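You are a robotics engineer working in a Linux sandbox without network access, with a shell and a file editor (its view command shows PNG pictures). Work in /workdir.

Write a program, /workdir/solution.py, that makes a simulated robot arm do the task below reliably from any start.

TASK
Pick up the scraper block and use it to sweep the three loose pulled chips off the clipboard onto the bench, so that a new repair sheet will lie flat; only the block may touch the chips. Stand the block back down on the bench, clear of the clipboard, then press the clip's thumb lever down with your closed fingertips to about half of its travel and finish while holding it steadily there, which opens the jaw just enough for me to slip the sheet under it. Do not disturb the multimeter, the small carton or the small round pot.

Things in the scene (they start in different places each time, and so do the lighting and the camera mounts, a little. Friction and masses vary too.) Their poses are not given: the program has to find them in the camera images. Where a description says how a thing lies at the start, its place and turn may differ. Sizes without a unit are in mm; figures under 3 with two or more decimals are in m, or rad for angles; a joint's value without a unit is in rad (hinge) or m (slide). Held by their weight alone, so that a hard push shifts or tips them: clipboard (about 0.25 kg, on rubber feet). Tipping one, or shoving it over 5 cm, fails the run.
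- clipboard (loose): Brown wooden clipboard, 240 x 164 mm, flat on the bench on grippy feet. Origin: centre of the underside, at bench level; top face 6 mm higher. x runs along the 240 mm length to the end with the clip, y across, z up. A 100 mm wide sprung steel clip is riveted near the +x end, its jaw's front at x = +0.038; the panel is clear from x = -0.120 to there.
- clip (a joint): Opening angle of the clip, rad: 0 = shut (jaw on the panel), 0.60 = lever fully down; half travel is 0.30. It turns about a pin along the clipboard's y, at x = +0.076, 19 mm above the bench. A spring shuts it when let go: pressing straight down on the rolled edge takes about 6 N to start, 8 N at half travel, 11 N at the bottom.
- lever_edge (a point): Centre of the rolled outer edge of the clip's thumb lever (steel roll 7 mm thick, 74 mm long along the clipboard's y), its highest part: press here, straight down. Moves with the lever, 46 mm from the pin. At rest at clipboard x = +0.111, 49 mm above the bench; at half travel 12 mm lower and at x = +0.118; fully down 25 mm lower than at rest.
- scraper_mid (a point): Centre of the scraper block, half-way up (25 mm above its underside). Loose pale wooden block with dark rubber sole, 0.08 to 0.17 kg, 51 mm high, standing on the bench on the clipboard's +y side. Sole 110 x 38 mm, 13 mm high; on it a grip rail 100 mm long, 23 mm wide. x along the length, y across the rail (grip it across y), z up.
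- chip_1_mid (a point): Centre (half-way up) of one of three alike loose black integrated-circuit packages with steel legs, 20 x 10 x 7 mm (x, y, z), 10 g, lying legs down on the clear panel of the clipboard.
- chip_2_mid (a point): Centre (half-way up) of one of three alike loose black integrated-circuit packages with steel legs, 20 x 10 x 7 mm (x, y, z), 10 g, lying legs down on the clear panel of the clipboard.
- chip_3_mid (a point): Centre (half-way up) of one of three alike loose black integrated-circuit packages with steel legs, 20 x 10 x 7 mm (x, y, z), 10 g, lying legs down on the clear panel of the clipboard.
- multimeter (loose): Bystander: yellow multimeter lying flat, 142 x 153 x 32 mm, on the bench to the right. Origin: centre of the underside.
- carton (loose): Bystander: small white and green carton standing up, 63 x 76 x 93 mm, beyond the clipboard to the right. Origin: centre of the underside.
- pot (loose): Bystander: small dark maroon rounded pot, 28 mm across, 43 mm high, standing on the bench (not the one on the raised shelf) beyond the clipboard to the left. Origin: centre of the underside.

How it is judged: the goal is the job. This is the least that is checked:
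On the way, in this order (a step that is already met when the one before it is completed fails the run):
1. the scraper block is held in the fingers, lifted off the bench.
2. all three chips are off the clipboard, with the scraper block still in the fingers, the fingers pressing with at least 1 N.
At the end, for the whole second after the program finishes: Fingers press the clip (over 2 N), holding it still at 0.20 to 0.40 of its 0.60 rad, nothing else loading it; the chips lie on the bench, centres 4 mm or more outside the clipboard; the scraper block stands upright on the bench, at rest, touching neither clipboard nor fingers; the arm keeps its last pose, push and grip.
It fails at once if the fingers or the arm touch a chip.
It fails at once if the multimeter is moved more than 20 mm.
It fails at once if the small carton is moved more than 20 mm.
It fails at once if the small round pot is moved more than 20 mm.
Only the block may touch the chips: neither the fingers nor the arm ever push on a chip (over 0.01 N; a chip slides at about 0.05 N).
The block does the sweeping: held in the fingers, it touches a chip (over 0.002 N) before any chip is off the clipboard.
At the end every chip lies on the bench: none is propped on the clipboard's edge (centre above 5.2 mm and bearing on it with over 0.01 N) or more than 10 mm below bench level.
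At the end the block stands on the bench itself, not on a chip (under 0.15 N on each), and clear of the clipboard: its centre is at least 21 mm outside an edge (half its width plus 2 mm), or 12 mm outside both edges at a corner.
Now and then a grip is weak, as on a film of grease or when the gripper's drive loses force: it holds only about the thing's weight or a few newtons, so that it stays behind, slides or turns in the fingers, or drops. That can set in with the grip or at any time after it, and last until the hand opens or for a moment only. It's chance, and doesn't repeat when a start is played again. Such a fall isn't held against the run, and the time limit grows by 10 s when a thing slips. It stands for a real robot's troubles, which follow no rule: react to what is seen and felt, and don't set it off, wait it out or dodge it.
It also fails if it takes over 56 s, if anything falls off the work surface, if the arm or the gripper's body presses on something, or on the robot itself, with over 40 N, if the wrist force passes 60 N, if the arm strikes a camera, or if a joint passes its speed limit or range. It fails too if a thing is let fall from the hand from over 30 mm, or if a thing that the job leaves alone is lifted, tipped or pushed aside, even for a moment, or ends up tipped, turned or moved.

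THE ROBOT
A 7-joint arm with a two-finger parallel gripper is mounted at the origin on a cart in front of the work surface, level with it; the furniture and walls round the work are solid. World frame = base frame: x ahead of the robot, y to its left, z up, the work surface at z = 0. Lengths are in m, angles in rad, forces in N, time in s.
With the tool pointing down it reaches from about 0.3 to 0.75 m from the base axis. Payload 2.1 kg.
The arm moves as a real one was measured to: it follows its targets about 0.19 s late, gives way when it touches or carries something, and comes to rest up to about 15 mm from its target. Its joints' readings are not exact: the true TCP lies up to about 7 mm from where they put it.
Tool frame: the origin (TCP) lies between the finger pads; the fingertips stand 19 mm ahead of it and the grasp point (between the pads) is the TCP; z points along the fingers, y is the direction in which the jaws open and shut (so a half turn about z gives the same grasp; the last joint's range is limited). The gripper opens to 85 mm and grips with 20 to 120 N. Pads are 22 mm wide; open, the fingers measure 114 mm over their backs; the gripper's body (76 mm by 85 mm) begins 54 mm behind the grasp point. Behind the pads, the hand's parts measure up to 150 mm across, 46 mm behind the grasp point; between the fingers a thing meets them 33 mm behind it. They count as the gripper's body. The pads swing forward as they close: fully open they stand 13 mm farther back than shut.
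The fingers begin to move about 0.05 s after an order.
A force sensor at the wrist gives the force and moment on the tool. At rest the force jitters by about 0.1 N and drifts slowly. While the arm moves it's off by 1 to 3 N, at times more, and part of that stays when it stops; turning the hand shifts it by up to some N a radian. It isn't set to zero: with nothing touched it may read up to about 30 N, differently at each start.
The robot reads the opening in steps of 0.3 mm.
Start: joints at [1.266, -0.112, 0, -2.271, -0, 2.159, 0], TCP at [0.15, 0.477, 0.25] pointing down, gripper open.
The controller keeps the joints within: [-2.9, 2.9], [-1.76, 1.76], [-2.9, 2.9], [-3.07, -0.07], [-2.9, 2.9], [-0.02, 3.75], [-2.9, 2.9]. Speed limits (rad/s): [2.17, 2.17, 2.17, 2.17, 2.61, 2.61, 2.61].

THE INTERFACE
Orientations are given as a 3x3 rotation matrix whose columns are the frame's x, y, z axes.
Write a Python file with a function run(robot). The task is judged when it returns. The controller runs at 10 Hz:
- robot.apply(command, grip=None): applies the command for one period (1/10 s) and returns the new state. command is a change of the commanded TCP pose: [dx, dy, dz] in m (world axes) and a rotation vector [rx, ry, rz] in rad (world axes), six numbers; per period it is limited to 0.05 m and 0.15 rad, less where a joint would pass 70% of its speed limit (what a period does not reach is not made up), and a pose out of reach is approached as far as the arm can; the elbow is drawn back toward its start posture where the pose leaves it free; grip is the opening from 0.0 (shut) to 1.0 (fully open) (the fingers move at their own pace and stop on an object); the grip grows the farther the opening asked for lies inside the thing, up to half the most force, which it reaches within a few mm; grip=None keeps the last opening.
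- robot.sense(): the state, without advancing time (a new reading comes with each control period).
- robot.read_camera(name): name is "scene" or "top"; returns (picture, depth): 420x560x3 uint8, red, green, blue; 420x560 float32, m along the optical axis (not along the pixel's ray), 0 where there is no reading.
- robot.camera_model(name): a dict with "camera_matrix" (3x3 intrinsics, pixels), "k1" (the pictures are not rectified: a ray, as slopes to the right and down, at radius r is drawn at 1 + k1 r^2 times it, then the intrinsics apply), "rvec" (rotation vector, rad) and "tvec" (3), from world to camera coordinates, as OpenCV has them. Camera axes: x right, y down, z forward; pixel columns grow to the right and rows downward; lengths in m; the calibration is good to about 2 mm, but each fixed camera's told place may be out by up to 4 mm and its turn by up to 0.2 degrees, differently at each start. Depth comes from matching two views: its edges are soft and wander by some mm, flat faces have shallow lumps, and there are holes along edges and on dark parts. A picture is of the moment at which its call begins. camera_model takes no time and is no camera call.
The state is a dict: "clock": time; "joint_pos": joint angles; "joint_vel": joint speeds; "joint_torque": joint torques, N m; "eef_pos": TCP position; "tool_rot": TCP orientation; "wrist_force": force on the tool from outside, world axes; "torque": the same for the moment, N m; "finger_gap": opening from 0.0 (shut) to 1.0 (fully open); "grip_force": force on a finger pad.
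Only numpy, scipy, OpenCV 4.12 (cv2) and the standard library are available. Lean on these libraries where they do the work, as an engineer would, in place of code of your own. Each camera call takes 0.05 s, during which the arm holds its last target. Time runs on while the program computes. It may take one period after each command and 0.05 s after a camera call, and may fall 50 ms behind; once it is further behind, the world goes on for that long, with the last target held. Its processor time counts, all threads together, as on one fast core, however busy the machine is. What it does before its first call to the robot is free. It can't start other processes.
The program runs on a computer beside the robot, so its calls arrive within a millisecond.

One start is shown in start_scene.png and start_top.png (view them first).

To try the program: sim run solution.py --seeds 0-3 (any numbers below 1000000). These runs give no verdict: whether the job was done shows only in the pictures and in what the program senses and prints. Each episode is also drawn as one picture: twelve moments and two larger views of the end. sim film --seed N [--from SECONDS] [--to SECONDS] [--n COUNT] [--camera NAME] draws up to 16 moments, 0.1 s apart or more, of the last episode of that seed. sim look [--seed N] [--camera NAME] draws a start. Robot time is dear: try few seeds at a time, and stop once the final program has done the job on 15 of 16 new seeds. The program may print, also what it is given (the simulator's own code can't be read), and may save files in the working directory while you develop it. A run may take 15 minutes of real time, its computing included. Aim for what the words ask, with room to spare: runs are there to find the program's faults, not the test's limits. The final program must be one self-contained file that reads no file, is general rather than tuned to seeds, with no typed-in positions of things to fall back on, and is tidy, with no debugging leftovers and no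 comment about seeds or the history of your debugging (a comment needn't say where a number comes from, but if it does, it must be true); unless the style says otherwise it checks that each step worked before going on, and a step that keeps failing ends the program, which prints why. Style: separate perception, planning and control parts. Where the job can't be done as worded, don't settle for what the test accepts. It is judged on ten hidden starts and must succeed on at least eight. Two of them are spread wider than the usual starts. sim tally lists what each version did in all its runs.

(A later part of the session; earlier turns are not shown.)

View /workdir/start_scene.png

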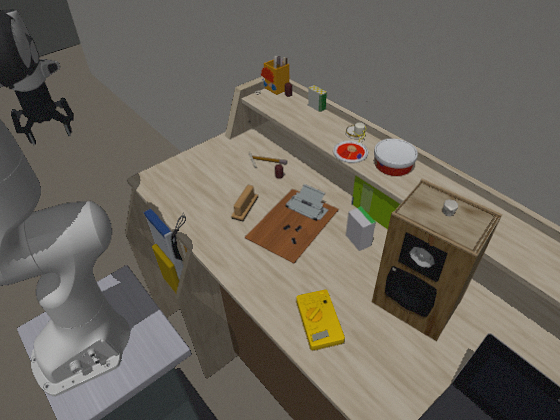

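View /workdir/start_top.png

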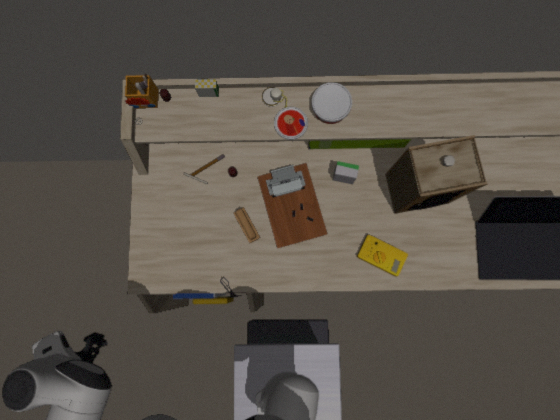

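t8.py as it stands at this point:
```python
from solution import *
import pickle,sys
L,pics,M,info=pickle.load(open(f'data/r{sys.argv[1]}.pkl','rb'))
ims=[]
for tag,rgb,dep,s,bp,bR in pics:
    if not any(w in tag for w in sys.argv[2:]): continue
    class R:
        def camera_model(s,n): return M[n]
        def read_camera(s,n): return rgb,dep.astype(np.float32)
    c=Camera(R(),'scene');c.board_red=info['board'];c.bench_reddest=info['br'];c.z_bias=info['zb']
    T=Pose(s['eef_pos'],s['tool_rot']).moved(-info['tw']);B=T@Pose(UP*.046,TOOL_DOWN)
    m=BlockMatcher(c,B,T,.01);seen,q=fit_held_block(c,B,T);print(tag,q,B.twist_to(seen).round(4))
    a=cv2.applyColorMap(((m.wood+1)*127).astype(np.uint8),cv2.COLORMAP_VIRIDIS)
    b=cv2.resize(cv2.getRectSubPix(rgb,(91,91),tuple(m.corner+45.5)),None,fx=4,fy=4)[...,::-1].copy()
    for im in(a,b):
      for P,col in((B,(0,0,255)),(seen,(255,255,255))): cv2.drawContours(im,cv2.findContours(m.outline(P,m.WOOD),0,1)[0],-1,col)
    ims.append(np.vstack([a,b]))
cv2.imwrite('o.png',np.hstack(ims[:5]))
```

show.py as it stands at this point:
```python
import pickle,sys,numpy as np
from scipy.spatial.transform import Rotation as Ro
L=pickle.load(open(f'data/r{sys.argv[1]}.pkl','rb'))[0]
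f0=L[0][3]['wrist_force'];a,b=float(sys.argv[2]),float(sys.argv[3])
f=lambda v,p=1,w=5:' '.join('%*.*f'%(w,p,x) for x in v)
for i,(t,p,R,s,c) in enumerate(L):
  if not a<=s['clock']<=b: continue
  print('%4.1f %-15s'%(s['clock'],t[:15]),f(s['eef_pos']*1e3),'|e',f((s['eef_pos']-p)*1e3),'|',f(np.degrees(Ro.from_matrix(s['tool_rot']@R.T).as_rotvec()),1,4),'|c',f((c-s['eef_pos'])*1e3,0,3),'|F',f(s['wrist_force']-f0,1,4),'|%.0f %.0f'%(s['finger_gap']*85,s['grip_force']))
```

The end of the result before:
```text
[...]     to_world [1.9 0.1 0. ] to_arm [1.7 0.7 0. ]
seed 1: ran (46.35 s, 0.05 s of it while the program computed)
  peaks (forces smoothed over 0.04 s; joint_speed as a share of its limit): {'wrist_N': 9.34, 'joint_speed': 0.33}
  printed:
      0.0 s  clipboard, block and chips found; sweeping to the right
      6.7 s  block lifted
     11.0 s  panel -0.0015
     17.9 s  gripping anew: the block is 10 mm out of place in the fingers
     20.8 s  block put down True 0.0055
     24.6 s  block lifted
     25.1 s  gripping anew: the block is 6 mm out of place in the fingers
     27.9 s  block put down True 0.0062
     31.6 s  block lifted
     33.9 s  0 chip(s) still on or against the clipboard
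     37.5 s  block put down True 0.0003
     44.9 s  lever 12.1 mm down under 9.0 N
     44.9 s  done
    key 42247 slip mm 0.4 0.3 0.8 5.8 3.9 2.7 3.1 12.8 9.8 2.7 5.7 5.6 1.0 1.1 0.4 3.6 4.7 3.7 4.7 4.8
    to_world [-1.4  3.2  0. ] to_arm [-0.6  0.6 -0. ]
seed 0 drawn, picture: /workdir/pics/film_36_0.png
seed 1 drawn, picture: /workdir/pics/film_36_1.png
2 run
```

```bash
cd /workdir; python3 t8.py 31029 anew; cp o.png o2.png; python3 t8.py 42247 anew lifted;  python3 show.py 42247 2.5 18
```

View /workdir/o2.png

View /workdir/o.png

```text
gripping anew: the block is 7 mm out of place in the fingers 0.9819082489769545 [-0.0023  0.0007 -0.0037  0.0041  0.0135  0.    ]
gripping anew: the block is 7 mm out of place in the fingers 0.9699953117674637 [ 0.0036 -0.0011 -0.0006  0.001   0.0034  0.    ]
gripping anew: the block is 6 mm out of place in the fingers 0.9823166265564508 [-0.0013  0.0004 -0.0058  0.0034  0.0108 -0.0001]
gripping anew: the block is 7 mm out of place in the fingers 0.969863333722696 [ 0.0036 -0.0011 -0.0007  0.0014  0.0046  0.    ]
gripping anew: the block is 6 mm out of place in the fingers 0.9881127708815485 [-0.0005  0.0001 -0.0048  0.003   0.0094 -0.0001]
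block lifted 0.9764968487394958 [-0.0029 -0.0007  0.0052  0.0027 -0.0115 -0.0001]
gripping anew: the block is 10 mm out of place in the fingers 0.9826674861708666 [-0.0106 -0.0033  0.0135 -0.0039  0.0137  0.0003]
block lifted 0.9801620902382968 [-0.0051 -0.0013  0.0098  0.0052 -0.0206  0.    ]
gripping anew: the block is 6 mm out of place in the fingers 0.9935546637480238 [-0.0028 -0.0007  0.0061  0.0011 -0.0045 -0.    ]
block lifted 0.9879446168536643 [-0.0038 -0.001   0.0074  0.0013 -0.0051  0.    ]
 2.5 move<pick_up<cl 428.3 151.0 122.0 |e  -0.1  -2.0   2.4 |  0.0 -0.3 -0.2 |c  15  -8 -11 |F -0.5 -0.1 -0.8 |60 0
 2.6 move<pick_up<cl 434.8 143.5 118.0 |e  -0.2  -1.9   1.5 | -0.1 -0.2 -0.1 |c  10  -3  -8 |F -0.1 -0.2  0.3 |60 0
 2.8 settle<pick_up< 439.1 138.3 115.0 |e   0.1  -2.5   0.4 | -0.2 -0.2 -0.0 |c   6   3  -5 |F -0.4 -0.9  0.4 |60 0
 2.9 settle<pick_up< 441.1 136.2 113.4 |e   0.8  -3.1  -0.6 | -0.4 -0.1 -0.1 |c   3   5  -2 |F -0.3 -0.5 -0.1 |60 0
 3.0 settle<pick_up< 441.7 136.8 113.1 |e   1.5  -2.5  -0.9 | -0.4 -0.0 -0.1 |c   1   6  -1 |F -1.0 -0.3 -0.1 |60 0
 3.0 move<pick_up<cl 441.7 138.3 113.2 |e   1.4  -0.9  -0.8 | -0.3 -0.1  0.0 |c  -1   4  -5 |F -0.7 -0.4  0.0 |60 0
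 3.1 move<pick_up<cl 441.2 139.6 113.1 |e   1.0   0.4  -0.7 | -0.2 -0.0  0.1 |c  -2   2 -11 |F -0.7  0.0  0.3 |60 0
 3.2 move<pick_up<cl 441.2 140.4 111.7 |e   1.0   1.2   0.2 | -0.1 -0.1  0.0 |c  -2   1 -17 |F -0.4  0.3 -0.0 |60 0
 3.4 move<pick_up<cl 441.1 140.5 107.5 |e   0.9   1.2   1.5 | -0.0 -0.2 -0.1 |c  -1   0 -23 |F -1.4 -0.6  0.3 |60 0
 3.5 move<pick_up<cl 440.8 140.0 100.3 |e   0.5   0.7   2.4 |  0.1 -0.2 -0.1 |c  -1   0 -26 |F -0.9  0.0  0.9 |60 0
 3.5 move<pick_up<cl 440.4 139.4  90.8 |e   0.1   0.2   2.4 |  0.1 -0.2 -0.1 |c  -0   1 -27 |F -1.0  0.1 -0.4 |60 0
 3.6 move<pick_up<cl 440.0 139.1  80.1 |e  -0.2  -0.2   2.1 |  0.0 -0.2 -0.2 |c  -0   1 -26 |F -0.7 -0.2 -1.1 |60 0
 3.8 move<pick_up<cl 439.8 138.9  69.2 |e  -0.5  -0.4   1.5 | -0.0 -0.2 -0.2 |c   1   2 -23 |F  0.5  0.1 -0.3 |60 0
 3.9 move<pick_up<cl 439.3 138.7  59.1 |e  -1.0  -0.6   0.7 | -0.1 -0.1 -0.1 |c   4   3 -17 |F -0.4  0.2 -0.9 |60 0
 4.0 move<pick_up<cl 438.8 138.4  50.8 |e  -1.5  -0.8   0.0 | -0.2 -0.1 -0.1 |c   6   3 -11 |F -1.7 -0.4 -1.7 |60 0
 4.0 settle<pick_up< 438.9 138.3  45.4 |e  -1.3  -0.9  -0.4 | -0.3 -0.0 -0.1 |c   5   3  -5 |F -0.8  0.3 -0.5 |60 0
 4.2 settle<pick_up< 439.6 138.4  43.0 |e  -0.6  -0.8  -1.0 | -0.3  0.1 -0.1 |c   4   3  -2 |F -0.6 -0.3 -0.4 |60 0
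 4.2 settle<pick_up< 441.1 138.9  42.9 |e   0.9  -0.4  -1.1 | -0.2  0.1 -0.1 |c   2   3  -1 |F -0.6 -0.4 -0.5 |60 0
 4.3 settle<pick_up< 441.9 139.1  43.2 |e   1.6  -0.1  -0.8 | -0.1  0.1 -0.2 |c  -2   2   2 |F -0.7  0.0  0.3 |60 0
 4.5 settle<pick_up< 442.2 139.3  43.3 |e   1.9   0.0  -0.7 | -0.1  0.0 -0.2 |c  -4   1   3 |F -1.0 -0.2 -0.1 |60 0
 4.5 settle<pick_up< 442.5 139.4  43.3 |e   2.2   0.2  -0.7 |  0.0 -0.1 -0.2 |c  -5   1   3 |F -0.7 -0.2 -0.1 |60 0
 4.7 settle<pick_up< 442.3 139.6  43.1 |e   2.0   0.3  -0.9 |  0.1 -0.0 -0.3 |c  -5   0   3 |F -0.7 -0.5 -0.1 |60 0
 4.8 settle<pick_up< 441.9 139.9  43.0 |e   1.6   0.6  -1.0 |  0.1  0.0 -0.2 |c  -5  -0   3 |F -0.7 -0.1 -0.0 |60 0
 4.8 settle<pick_up< 441.6 140.6  43.0 |e   1.3   1.3  -1.0 |  0.2  0.0  0.0 |c  -5  -1   4 |F -0.6 -0.1  0.1 |60 0
 5.0 settle<pick_up< 441.4 141.2  43.1 |e   1.2   1.9  -0.9 |  0.1  0.0  0.2 |c  -5  -2   4 |F -0.9 -0.3 -0.1 |60 0
 5.0 settle<pick_up< 441.5 141.2  43.2 |e   1.2   1.9  -0.8 |  0.1 -0.0  0.3 |c  -5  -2   4 |F -1.0 -0.2  0.0 |60 0
 5.2 settle<pick_up< 441.8 140.6  43.3 |e   1.5   1.3  -0.7 |  0.1 -0.0  0.2 |c  -6  -2   4 |F -0.7 -0.2  0.2 |60 0
 5.2 rest<set_fin<pi 442.0 139.9  43.3 |e   1.7   0.7  -0.7 |  0.1 -0.0  0.2 |c  -6  -1   4 |F -0.8 -0.0 -0.4 |54 0
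 5.3 rest<set_fin<pi 442.1 139.5  43.4 |e   1.9   0.3  -0.6 |  0.1 -0.0  0.2 |c  -6  -1   4 |F -0.8 -0.2 -0.1 |40 0
 5.5 rest<set_fin<pi 442.3 139.3  43.4 |e   2.0   0.0  -0.6 |  0.1 -0.0  0.3 |c  -6  -1   4 |F  0.2 -0.8  0.9 |24 1
 5.5 rest<set_fin<pi 442.8 139.0  44.7 |e   2.5  -0.3   0.7 |  0.2 -0.1  0.2 |c  -7  -0   2 |F -0.6 -0.3 -0.8 |22 59
 5.7 rest<set_fin<pi 441.7 139.0  44.1 |e   1.4  -0.3   0.1 |  0.2 -0.0  0.3 |c  -6  -0   3 |F -0.7 -0.1 -1.7 |22 59
 5.8 move<pick_up<cl 441.1 139.0  43.8 |e  -0.6   0.0  -0.3 |  0.0  0.1  0.1 |c  -4  -0   5 |F -0.8 -0.4  0.0 |22 59
 6.0 move<pick_up<cl 441.2 139.0  43.9 |e  -0.5   0.0  -1.1 |  0.0  0.1  0.0 |c  -4  -0   9 |F -0.8 -0.2 -1.2 |22 59
 6.0 move<pick_up<cl 441.4 139.1  44.3 |e  -0.3   0.2  -1.7 |  0.1  0.0  0.0 |c  -4  -1  14 |F -0.7 -0.3 -1.4 |22 59
 6.2 move<pick_up<cl 441.6 139.3  46.1 |e  -0.1   0.3  -3.9 |  0.1  0.0  0.2 |c  -5  -1  18 |F -0.7  0.0 -1.9 |22 59
 6.2 move<pick_up<cl 441.6 139.4  49.9 |e  -0.1   0.4  -5.1 |  0.1  0.1  0.3 |c  -5  -1  19 |F -0.8  0.4 -1.2 |22 59
 6.3 move<pick_up<cl 441.8 139.5  55.2 |e   0.2   0.5  -4.8 |  0.2  0.1  0.4 |c  -5  -1  15 |F -1.2 -0.3 -1.8 |22 59
 6.5 settle<pick_up< 442.4 139.7  60.3 |e   0.7   0.7  -3.3 |  0.2  0.0  0.4 |c  -6  -1  10 |F -0.5 -0.2 -1.5 |22 59
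 6.5 settle<pick_up< 443.0 139.9  63.8 |e   1.3   0.9  -1.2 |  0.3 -0.1  0.4 |c  -7  -2   7 |F -0.7  0.3 -0.8 |22 59
 6.7 settle<pick_up< 443.2 139.9  65.2 |e   1.6   0.9   0.2 |  0.3 -0.1  0.4 |c  -7  -2   5 |F -0.6 -0.2 -1.2 |22 59
 6.8 move<carry_t<sw 443.0 139.8  65.2 |e   1.4   0.8   0.2 |  0.2 -0.1  0.3 |c  -6  -5   4 |F -0.8  0.1 -1.7 |22 59
 6.9 move<carry_t<sw 443.1 139.1  65.2 |e   1.3   1.0   0.1 |  0.2 -0.1  0.4 |c  -5 -10   4 |F -0.8  0.2 -1.5 |22 59
 7.0 move<carry_t<sw 443.6 136.5  65.0 |e   1.4   0.3  -0.1 |  0.1 -0.1  0.3 |c  -3 -16   4 |F -0.9  0.4 -1.4 |22 59
 7.2 move<carry_t<sw 445.5 127.6  64.6 |e   0.9   2.1  -0.5 |  0.1 -0.0 -0.1 |c  -2 -18   5 |F -1.1  1.0 -1.2 |22 59
 7.2 move<carry_t<sw 447.2 119.7  64.3 |e   0.8   2.2  -0.8 |  0.1  0.0 -0.5 |c  -1 -23   5 |F -0.9  0.1 -1.6 |22 59
 7.3 move<carry_t<sw 449.4 109.1  64.0 |e   1.3  -0.3  -1.1 |  0.1  0.1 -0.5 |c   1 -26   5 |F -1.9 -0.1 -1.1 |22 59
 7.5 move<carry_t<sw 453.3  89.5  63.8 |e   1.0  -0.3  -1.2 |  0.0  0.1 -0.7 |c  -0 -19   5 |F -0.6 -1.1 -0.6 |22 59
 7.6 move<carry_t<sw 455.4  78.4  63.9 |e   0.7  -0.7  -1.2 | -0.0  0.1 -0.7 |c  -0 -21   5 |F -0.8 -0.1 -1.7 |22 59
 7.7 move<carry_t<sw 457.2  67.4  63.9 |e   0.5  -2.3  -1.2 | -0.1  0.0 -0.5 |c   2 -21   6 |F -0.9 -0.6 -1.1 |22 59
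 7.8 rest<check_g<mo 459.5  50.9  64.0 |e  -1.2  -0.6  -1.0 | -0.1  0.0 -0.6 |c  -0  -4   6 |F -1.3 -0.5 -1.5 |22 59
 8.0 move<carry_t<sw 460.4  43.9  64.1 |e  -1.3  -3.0  -0.9 | -0.1  0.0 -0.7 |c   4  -6   1 |F -0.9 -0.4 -1.1 |22 59
 8.1 move<carry_t<sw 461.5  42.4  64.6 |e  -1.6   1.8  -0.4 | -0.1 -0.1 -0.5 |c   5 -11   0 |F -1.3  0.5 -1.1 |22 59
 8.2 move<carry_t<sw 463.7  38.6  65.2 |e  -0.1   1.2   0.1 | -0.1 -0.1 -0.3 |c   3  -9  -0 |F -0.6  0.9 -1.8 |22 59
 8.3 settle<carry_t< 466.3  30.9  65.2 |e   1.1   0.2   0.2 | -0.1 -0.1 -0.4 |c   0  -2  -1 |F -0.8 -0.6 -1.4 |22 59
 8.4 settle<carry_t< 466.8  28.1  64.9 |e   1.4  -1.7  -0.2 | -0.1 -0.1 -0.5 |c  -2   1   0 |F -0.3 -0.4 -1.6 |22 59
 8.6 settle<carry_t< 466.7  27.5  64.6 |e   1.3  -2.4  -0.4 | -0.1 -0.1 -0.5 |c  -4   3   2 |F -0.9 -0.2 -1.4 |22 59
 8.7 move<sweep<clea 466.5  28.8  64.6 |e   1.2  -1.1  -0.5 | -0.1 -0.0 -0.3 |c  -1   2   1 |F -0.8 -0.1 -1.5 |22 59
 8.8 move<sweep<clea 466.2  29.6  64.5 |e   0.8  -0.0  -0.6 | -0.2 -0.1 -0.1 |c   0  -1   0 |F -0.7  0.1 -1.5 |22 59
 8.9 move<sweep<clea 465.1  30.0  64.3 |e  -0.4   0.8  -0.7 |  0.1  0.2 -0.1 |c   2  -3   0 |F -1.2  0.3 -1.7 |22 59
 9.0 move<sweep<clea 464.2  28.5  64.3 |e  -1.8   0.9  -0.6 | -0.1  0.4 -0.2 |c   4  -5  -0 |F -1.0  0.2 -1.8 |22 59
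 9.1 move<sweep<clea 464.0  24.8  64.5 |e  -2.6  -0.6  -0.1 | -0.4  0.5 -0.2 |c   5  -3  -1 |F -0.9 -0.4 -1.5 |22 59
 9.2 move<sweep<clea 464.4  20.4  64.9 |e  -2.9  -2.6   0.5 | -0.7  0.5 -0.3 |c   6  -0  -1 |F -0.2 -0.0 -0.9 |22 59
 9.3 move<sweep<clea 465.1  16.3  65.0 |e  -2.8  -4.2   0.9 | -0.9  0.5 -0.2 |c   6   3  -2 |F -0.3 -0.0 -1.4 |22 59
 9.4 move<sweep<clea 466.2  13.2  64.8 |e  -2.3  -5.3   0.9 | -1.0  0.4 -0.2 |c   5   6  -1 |F -0.9 -0.6 -2.1 |22 59
 9.5 settle<sweep<cl 467.6  11.2  64.0 |e  -1.3  -5.9   0.3 | -1.1  0.2 -0.2 |c   4   8  -1 |F -0.7 -0.9 -2.0 |22 59
 9.6 settle<sweep<cl 469.2  10.7  62.9 |e   0.1  -5.9  -0.8 | -0.9  0.0 -0.2 |c   1   9   1 |F -0.6 -0.6 -1.4 |22 59
 9.7 settle<sweep<cl 469.6  12.2  62.0 |e   0.5  -4.3  -1.7 | -0.6  0.1 -0.1 |c   1   8   2 |F -0.4 -0.6 -1.4 |22 59
 9.8 settle<sweep<cl 469.5  14.5  61.8 |e   0.5  -2.0  -1.9 | -0.4  0.1  0.0 |c  -1   6   5 |F -0.9 -0.6 -1.1 |22 59
 9.9 settle<sweep<cl 469.6  16.0  61.9 |e   0.5  -0.5  -1.9 | -0.3  0.1  0.1 |c  -3   4   8 |F -0.8 -0.4 -1.7 |22 59
10.0 settle<sweep<cl 469.6  16.5  61.9 |e   0.5  -0.0  -1.8 | -0.3  0.1  0.1 |c  -5   3   8 |F -0.7 -0.3 -1.8 |22 59
10.1 lower_u<sweep<c 469.6  16.1  62.0 |e   0.6  -0.4  -1.7 | -0.3  0.1  0.1 |c  -2   2  -1 |F -0.4 -0.4 -1.7 |22 59
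10.2 lower_u<sweep<c 469.6  15.8  62.0 |e   0.6  -0.7  -1.5 | -0.2  0.1  0.1 |c  -2   2  -3 |F -0.5 -0.6 -1.4 |22 59
10.3 lower_u<sweep<c 469.2  16.2  61.8 |e   0.2  -0.3  -0.3 | -0.2  0.1  0.1 |c  -1   2  -4 |F -0.3 -0.7 -1.5 |22 59
10.4 lower_u<sweep<c 468.6  16.8  61.1 |e  -0.5   0.3   0.6 | -0.1  0.2  0.1 |c  -0   2  -5 |F -0.5 -0.4 -1.6 |22 59
10.5 lower_u<sweep<c 468.2  17.2  60.0 |e  -0.9   0.7   1.0 | -0.0  0.3  0.2 |c   0   1  -6 |F -0.4 -0.3 -1.5 |22 59
10.6 lower_u<sweep<c 468.2  17.3  58.5 |e  -0.9   0.7   0.9 | -0.0  0.2  0.2 |c   1   1  -6 |F -0.2 -0.4 -1.6 |22 59
10.7 lower_u<sweep<c 468.2  17.0  56.6 |e  -0.9   0.5   0.5 | -0.0  0.2  0.1 |c   1   1  -6 |F -0.7 -0.5 -1.4 |22 59
10.8 lower_u<sweep<c 468.2  16.8  54.7 |e  -0.9   0.3   0.2 | -0.1  0.2  0.1 |c   2   1  -5 |F -0.9 -0.1 -1.7 |22 59
10.9 lower_u<sweep<c 468.1  16.7  53.0 |e  -0.9   0.2  -0.0 | -0.1  0.2  0.1 |c   3   1  -5 |F -0.5 -0.2 -1.4 |22 59
11.0 lower_u<sweep<c 468.2  16.7  52.2 |e  -0.9   0.2   0.6 | -0.1  0.2  0.1 |c   4   1  -5 |F -2.2 -1.0  3.6 |22 60
11.1 move<sweep<clea 468.2  16.6  52.3 |e   0.0  -0.1   0.0 |  0.0 -0.0 -0.0 |c   2   2   1 |F -2.3 -0.7  2.5 |22 60
11.2 move<sweep<clea 468.3  16.6  52.3 |e   0.0  -0.1   0.0 |  0.1 -0.0 -0.0 |c   2   2   6 |F -2.2 -0.8  1.6 |22 60
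11.3 move<sweep<clea 468.4  16.7  52.5 |e  -0.1   0.0  -0.2 |  0.1  0.0 -0.0 |c   2   2   6 |F -0.8 -0.4 -1.5 |22 59
11.4 settle<sweep<cl 468.5  16.9  52.7 |e  -0.4   0.3  -0.7 |  0.1  0.1  0.1 |c   2   1   6 |F -0.4 -0.4 -1.8 |22 59
11.5 settle<sweep<cl 468.6  17.1  52.8 |e  -0.5   0.6  -0.9 |  0.1  0.1  0.1 |c   2   1   6 |F -0.6 -0.5 -1.8 |22 59
11.6 settle<sweep<cl 468.6  17.3  52.9 |e  -0.5   0.8  -0.8 |  0.1  0.1  0.1 |c   2   0   5 |F -0.6 -0.3 -1.7 |22 59
11.7 settle<sweep<cl 468.8  17.4  53.1 |e  -0.3   0.9  -0.6 |  0.1  0.0  0.1 |c   1  -0   5 |F -0.7 -0.5 -1.8 |22 59
11.8 settle<sweep<cl 469.1  17.4  53.2 |e   0.0   0.9  -0.5 |  0.1 -0.0  0.1 |c   1  -1   5 |F -0.6 -0.4 -1.7 |22 59
11.9 settle<sweep<cl 469.3  17.6  53.3 |e   0.3   1.1  -0.4 |  0.1 -0.1  0.2 |c   0  -1   5 |F -0.6 -0.4 -1.6 |22 59
12.0 settle<sweep<cl 469.4  17.8  53.3 |e   0.3   1.3  -0.4 |  0.1 -0.1  0.2 |c  -1  -1   6 |F -0.4 -0.7 -1.9 |22 59
12.1 settle<sweep<cl 469.4  17.8  53.4 |e   0.3   1.3  -0.3 |  0.1 -0.1  0.2 |c  -1  -1   6 |F -0.4 -0.3 -1.9 |22 59
12.2 settle<sweep<cl 469.4  17.4  53.4 |e   0.3   0.9  -0.3 |  0.1 -0.1  0.1 |c  -2  -1   6 |F -0.6 -0.3 -1.7 |22 59
12.3 rest<sweep<clea 469.4  16.9  53.4 |e   0.3   0.4  -0.3 |  0.1 -0.1  0.0 |c  -2  -0   6 |F -0.6 -0.4 -1.5 |22 59
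12.4 rest<sweep<clea 469.4  16.6  53.4 |e   0.4   0.0  -0.3 |  0.1 -0.1 -0.0 |c  -2   0   6 |F -0.6 -0.7 -1.5 |22 59
12.5 sweep<clear_b   469.5  16.5  53.4 |e   0.4  -0.0  -0.3 |  0.1 -0.1 -0.0 |c  -0   0   6 |F -0.7 -0.4 -1.6 |22 59
12.6 sweep<clear_b   469.7  16.5  53.6 |e   0.5   0.5  -0.1 |  0.2 -0.1 -0.0 |c   0  -1   4 |F -0.8 -0.3 -1.5 |22 59
12.7 sweep<clear_b   470.4  16.1  54.0 |e   1.1   0.4   0.3 |  0.1 -0.2 -0.0 |c   1  -3   1 |F -0.9 -0.3 -1.0 |22 59
12.8 sweep<clear_b   471.1  15.0  54.4 |e   1.4   0.7   0.7 |  0.1 -0.3  0.1 |c   1  -4   0 |F -0.7 -0.3 -1.5 |22 59
12.9 sweep<clear_b   471.5  13.1  54.4 |e   1.3   0.9   0.7 |  0.0 -0.3  0.3 |c   1  -6  -0 |F  0.0  0.0 -1.5 |22 59
13.0 sweep<clear_b   472.0  10.4  54.3 |e   1.0   1.0   0.6 |  0.0 -0.3  0.3 |c   1  -8  -0 |F -0.7 -0.7 -1.2 |22 59
13.1 sweep<clear_b   472.7   7.1  54.2 |e   0.7   1.1   0.5 |  0.0 -0.3  0.3 |c   2  -9  -0 |F -0.9  0.2 -1.5 |22 59
13.2 sweep<clear_b   473.8   3.1  54.2 |e   0.6   1.2   0.5 |  0.1 -0.3  0.3 |c   2 -10  -0 |F -0.9 -0.2 -1.1 |22 59
13.3 sweep<clear_b   475.1  -1.3  54.3 |e   0.6   1.6   0.6 |  0.1 -0.3  0.2 |c   2 -11  -0 |F -0.3  0.3 -1.5 |22 59
13.4 sweep<clear_b   476.5  -5.8  54.3 |e   0.7   1.9   0.6 |  0.1 -0.3  0.2 |c   2 -11  -0 |F -0.7 -0.5 -1.7 |22 59
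13.5 sweep<clear_b   477.9 -10.6  54.4 |e   0.8   1.9   0.7 |  0.1 -0.3  0.2 |c   2 -11  -0 |F -1.0 -0.2 -1.5 |22 59
13.6 sweep<clear_b   479.2 -15.5  54.3 |e   0.8   1.8   0.6 |  0.1 -0.3  0.2 |c   2 -12  -0 |F -0.8 -0.8 -1.8 |22 59
13.7 sweep<clear_b   480.5 -20.5  54.3 |e   0.7   1.6   0.6 |  0.1 -0.2  0.2 |c   2 -11  -0 |F -0.8 -0.5 -2.3 |22 59
13.8 sweep<clear_b   481.8 -25.5  54.3 |e   0.7   1.5   0.6 |  0.1 -0.2  0.2 |c   2 -11  -0 |F -0.5 -0.9 -1.9 |22 59
13.9 sweep<clear_b   483.1 -30.4  54.2 |e   0.6   1.4   0.5 |  0.1 -0.2  0.2 |c   2 -11  -0 |F -0.5 -0.4 -1.6 |22 59
14.0 sweep<clear_b   484.4 -35.2  54.2 |e   0.6   1.4   0.5 |  0.1 -0.2  0.2 |c   2 -11  -0 |F -0.7 -0.6 -1.6 |22 59
14.1 sweep<clear_b   485.7 -40.0  54.2 |e   0.6   1.4   0.5 |  0.1 -0.2  0.2 |c   2 -12  -0 |F -0.8 -0.1 -1.4 |22 59
14.2 sweep<clear_b   487.0 -44.8  54.2 |e   0.5   1.4   0.5 |  0.1 -0.2  0.2 |c   2 -12  -0 |F -0.3 -0.3 -0.9 |22 59
14.3 sweep<clear_b   488.3 -49.6  54.2 |e   0.5   1.4   0.5 |  0.1 -0.2  0.2 |c   2 -12  -0 |F -0.7 -0.3 -1.5 |22 59
14.4 sweep<clear_b   489.6 -54.5  54.2 |e   0.5   1.4   0.5 |  0.1 -0.2  0.1 |c   2 -12  -0 |F -0.8 -0.1 -1.2 |22 59
14.5 sweep<clear_b   490.9 -59.4  54.2 |e   0.4   1.3   0.5 |  0.1 -0.2  0.1 |c   2 -12  -0 |F -1.1  0.5 -2.4 |22 59
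14.6 sweep<clear_b   492.2 -64.3  54.2 |e   0.4   1.2   0.5 |  0.1 -0.1  0.1 |c   2 -12  -0 |F -0.4  0.1 -1.9 |22 59
14.7 sweep<clear_b   493.5 -69.2  54.1 |e   0.4   1.1   0.4 |  0.0 -0.1  0.1 |c   2 -12  -0 |F -0.3 -0.3 -1.7 |22 59
14.8 sweep<clear_b   494.8 -74.0  54.1 |e   0.3   1.1   0.4 |  0.0 -0.1  0.1 |c   2 -11  -0 |F -0.4 -0.4 -1.7 |22 59
14.9 sweep<clear_b   496.1 -78.7  54.1 |e   0.3   1.2   0.4 |  0.0 -0.1  0.1 |c   1 -10  -0 |F -0.6 -0.6 -1.6 |22 59
15.0 sweep<clear_b   497.3 -82.9  54.0 |e   0.4   1.1   0.3 |  0.0 -0.1  0.1 |c   1  -9  -0 |F -0.3 -0.8 -1.1 |22 59
15.1 sweep<clear_b   498.3 -86.5  53.9 |e   0.5   0.9   0.2 |  0.0 -0.1  0.1 |c   1  -8  -1 |F -0.8 -0.9 -1.4 |22 59
15.2 sweep<clear_b   499.2 -89.5  53.6 |e   0.5   0.6  -0.0 |  0.0 -0.1  0.1 |c   0  -7  -1 |F -0.7 -0.7 -2.1 |22 59
15.3 sweep<clear_b   499.9 -92.1  53.1 |e   0.5   0.4   0.0 | -0.0 -0.1  0.1 |c   0  -7  -1 |F -0.9  0.0 -2.0 |22 59
15.4 sweep<clear_b   500.3 -94.2  52.7 |e   0.3   0.8   0.4 |  0.0 -0.0  0.0 |c   0  -7  -2 |F -0.6  0.6  0.0 |22 59
15.5 sweep<clear_b   500.9 -95.9  52.7 |e   0.2   1.5   1.1 |  0.1  0.0  0.0 |c   0  -8  -3 |F -0.7  0.4 -0.4 |22 59
15.6 sweep<clear_b   501.4 -97.8  52.6 |e   0.1   2.0   1.8 |  0.1  0.0  0.0 |c   1  -9  -4 |F -1.2  0.7  0.1 |22 59
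15.7 sweep<clear_b   502.1 -100.2  52.3 |e   0.1   2.0   2.3 |  0.1  0.0  0.1 |c   1  -9  -4 |F -0.8 -0.6 -1.8 |22 59
15.8 sweep<clear_b   502.5 -103.7  50.9 |e  -0.2   0.9   1.7 |  0.0  0.0  0.1 |c   1  -8  -3 |F -0.7  0.1 -0.9 |22 59
15.9 sweep<clear_b   503.3 -107.1  49.9 |e  -0.1  -0.1   1.2 | -0.0 -0.0  0.0 |c   1  -7  -2 |F -0.7 -0.2 -1.4 |22 59
16.0 sweep<clear_b   504.0 -110.2  49.0 |e  -0.0  -0.9   0.3 | -0.1 -0.0  0.0 |c   1  -6  -1 |F -0.5 -0.8 -1.2 |22 59
16.1 sweep<clear_b   504.5 -112.9  48.2 |e  -0.1  -1.1  -0.5 | -0.1 -0.0  0.0 |c   1  -6  -0 |F -1.0 -0.7 -1.8 |22 59
16.2 sweep<clear_b   505.1 -115.2  47.8 |e  -0.2  -1.0  -0.9 | -0.1  0.0  0.1 |c   1  -4   0 |F -1.1 -0.2 -1.6 |22 59
16.3 sweep<clear_b   505.7 -117.2  47.7 |e  -0.3  -0.7  -1.0 | -0.1  0.0  0.0 |c  -0  -2   2 |F -0.7 -0.0 -1.7 |22 59
16.4 sweep<clear_b   506.2 -118.3  48.0 |e  -0.1  -0.9  -0.8 | -0.1 -0.0 -0.1 |c  -1  -1   3 |F -0.6 -0.4 -1.7 |22 59
16.5 move<sweep<clea 506.4 -118.8  48.2 |e   0.1  -1.3  -0.5 | -0.0 -0.1 -0.1 |c  -4   1   7 |F -0.7 -0.5 -1.7 |22 59
16.6 move<sweep<clea 506.3 -118.9  48.3 |e   0.1  -1.5  -0.6 |  0.0 -0.1 -0.2 |c  -7   3  10 |F -0.7 -0.5 -1.8 |22 59
16.7 move<sweep<clea 506.1 -118.3  48.8 |e   0.0  -1.2  -1.6 |  0.1 -0.0 -0.1 |c  -7   4  14 |F -0.9 -0.4 -1.9 |22 59
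16.8 move<sweep<clea 506.1 -117.0  50.7 |e   0.2  -0.7  -3.0 |  0.2  0.0  0.1 |c  -7   3  15 |F -0.7 -0.4 -2.0 |22 59
16.9 move<sweep<clea 506.6 -115.9  54.1 |e   0.9  -0.4  -3.4 |  0.2  0.0  0.3 |c  -8   2  14 |F -0.3 -0.5 -2.0 |22 59
17.0 move<sweep<clea 507.4 -115.3  57.9 |e   1.9  -0.5  -2.6 |  0.2 -0.1  0.3 |c  -6   0   8 |F -0.9 -0.2 -1.2 |22 59
17.1 move<sweep<clea 507.9 -115.7  60.7 |e   2.5  -1.2  -1.1 | -0.1 -0.2  0.3 |c  -8   2   6 |F -0.6 -0.2 -1.6 |22 59
17.2 move<sweep<clea 507.6 -116.8  61.7 |e   2.4  -3.0  -0.2 | -0.3 -0.2  0.2 |c  -8   6   5 |F -0.6 -0.4 -2.0 |22 59
17.3 move<sweep<clea 507.3 -117.5  61.2 |e   2.5  -5.2  -1.1 | -0.2 -0.1  0.1 |c  -9  10   6 |F -0.5 -1.5 -1.8 |22 59
17.4 move<sweep<clea 507.3 -115.0  60.2 |e   3.1  -4.9  -2.7 | -0.1  0.0  0.1 |c  -9  10   8 |F -0.6 -1.6 -2.2 |22 59
17.5 move<sweep<clea 507.2 -110.1  59.7 |e   3.7  -2.5  -3.8 |  0.1  0.2  0.2 |c -10   8   9 |F -0.3 -0.2 -2.0 |22 59
17.6 move<sweep<clea 506.6 -104.8  60.1 |e   3.7   0.4  -3.9 |  0.2  0.3  0.3 |c -10   4  10 |F -0.9  0.1 -1.4 |22 59
17.7 move<sweep<clea 505.2 -100.4  61.3 |e   2.9   2.7  -3.2 |  0.5  0.4  0.3 |c  -9  -1   9 |F -0.2  1.2 -1.9 |22 59
17.9 rest<check_g<sw 502.3 -96.9  63.6 |e   0.5   4.5  -1.4 |  0.7  0.4  0.3 |c  -6  -4   7 |F -0.4  0.6 -1.2 |22 59
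18.0 lower_u<put_dow 500.2 -98.2  65.3 |e  -2.1  -1.3   1.7 | -0.5 -0.1 -0.1 |c  -1   1  -4 |F -1.2 -0.2 -1.0 |22 59
```

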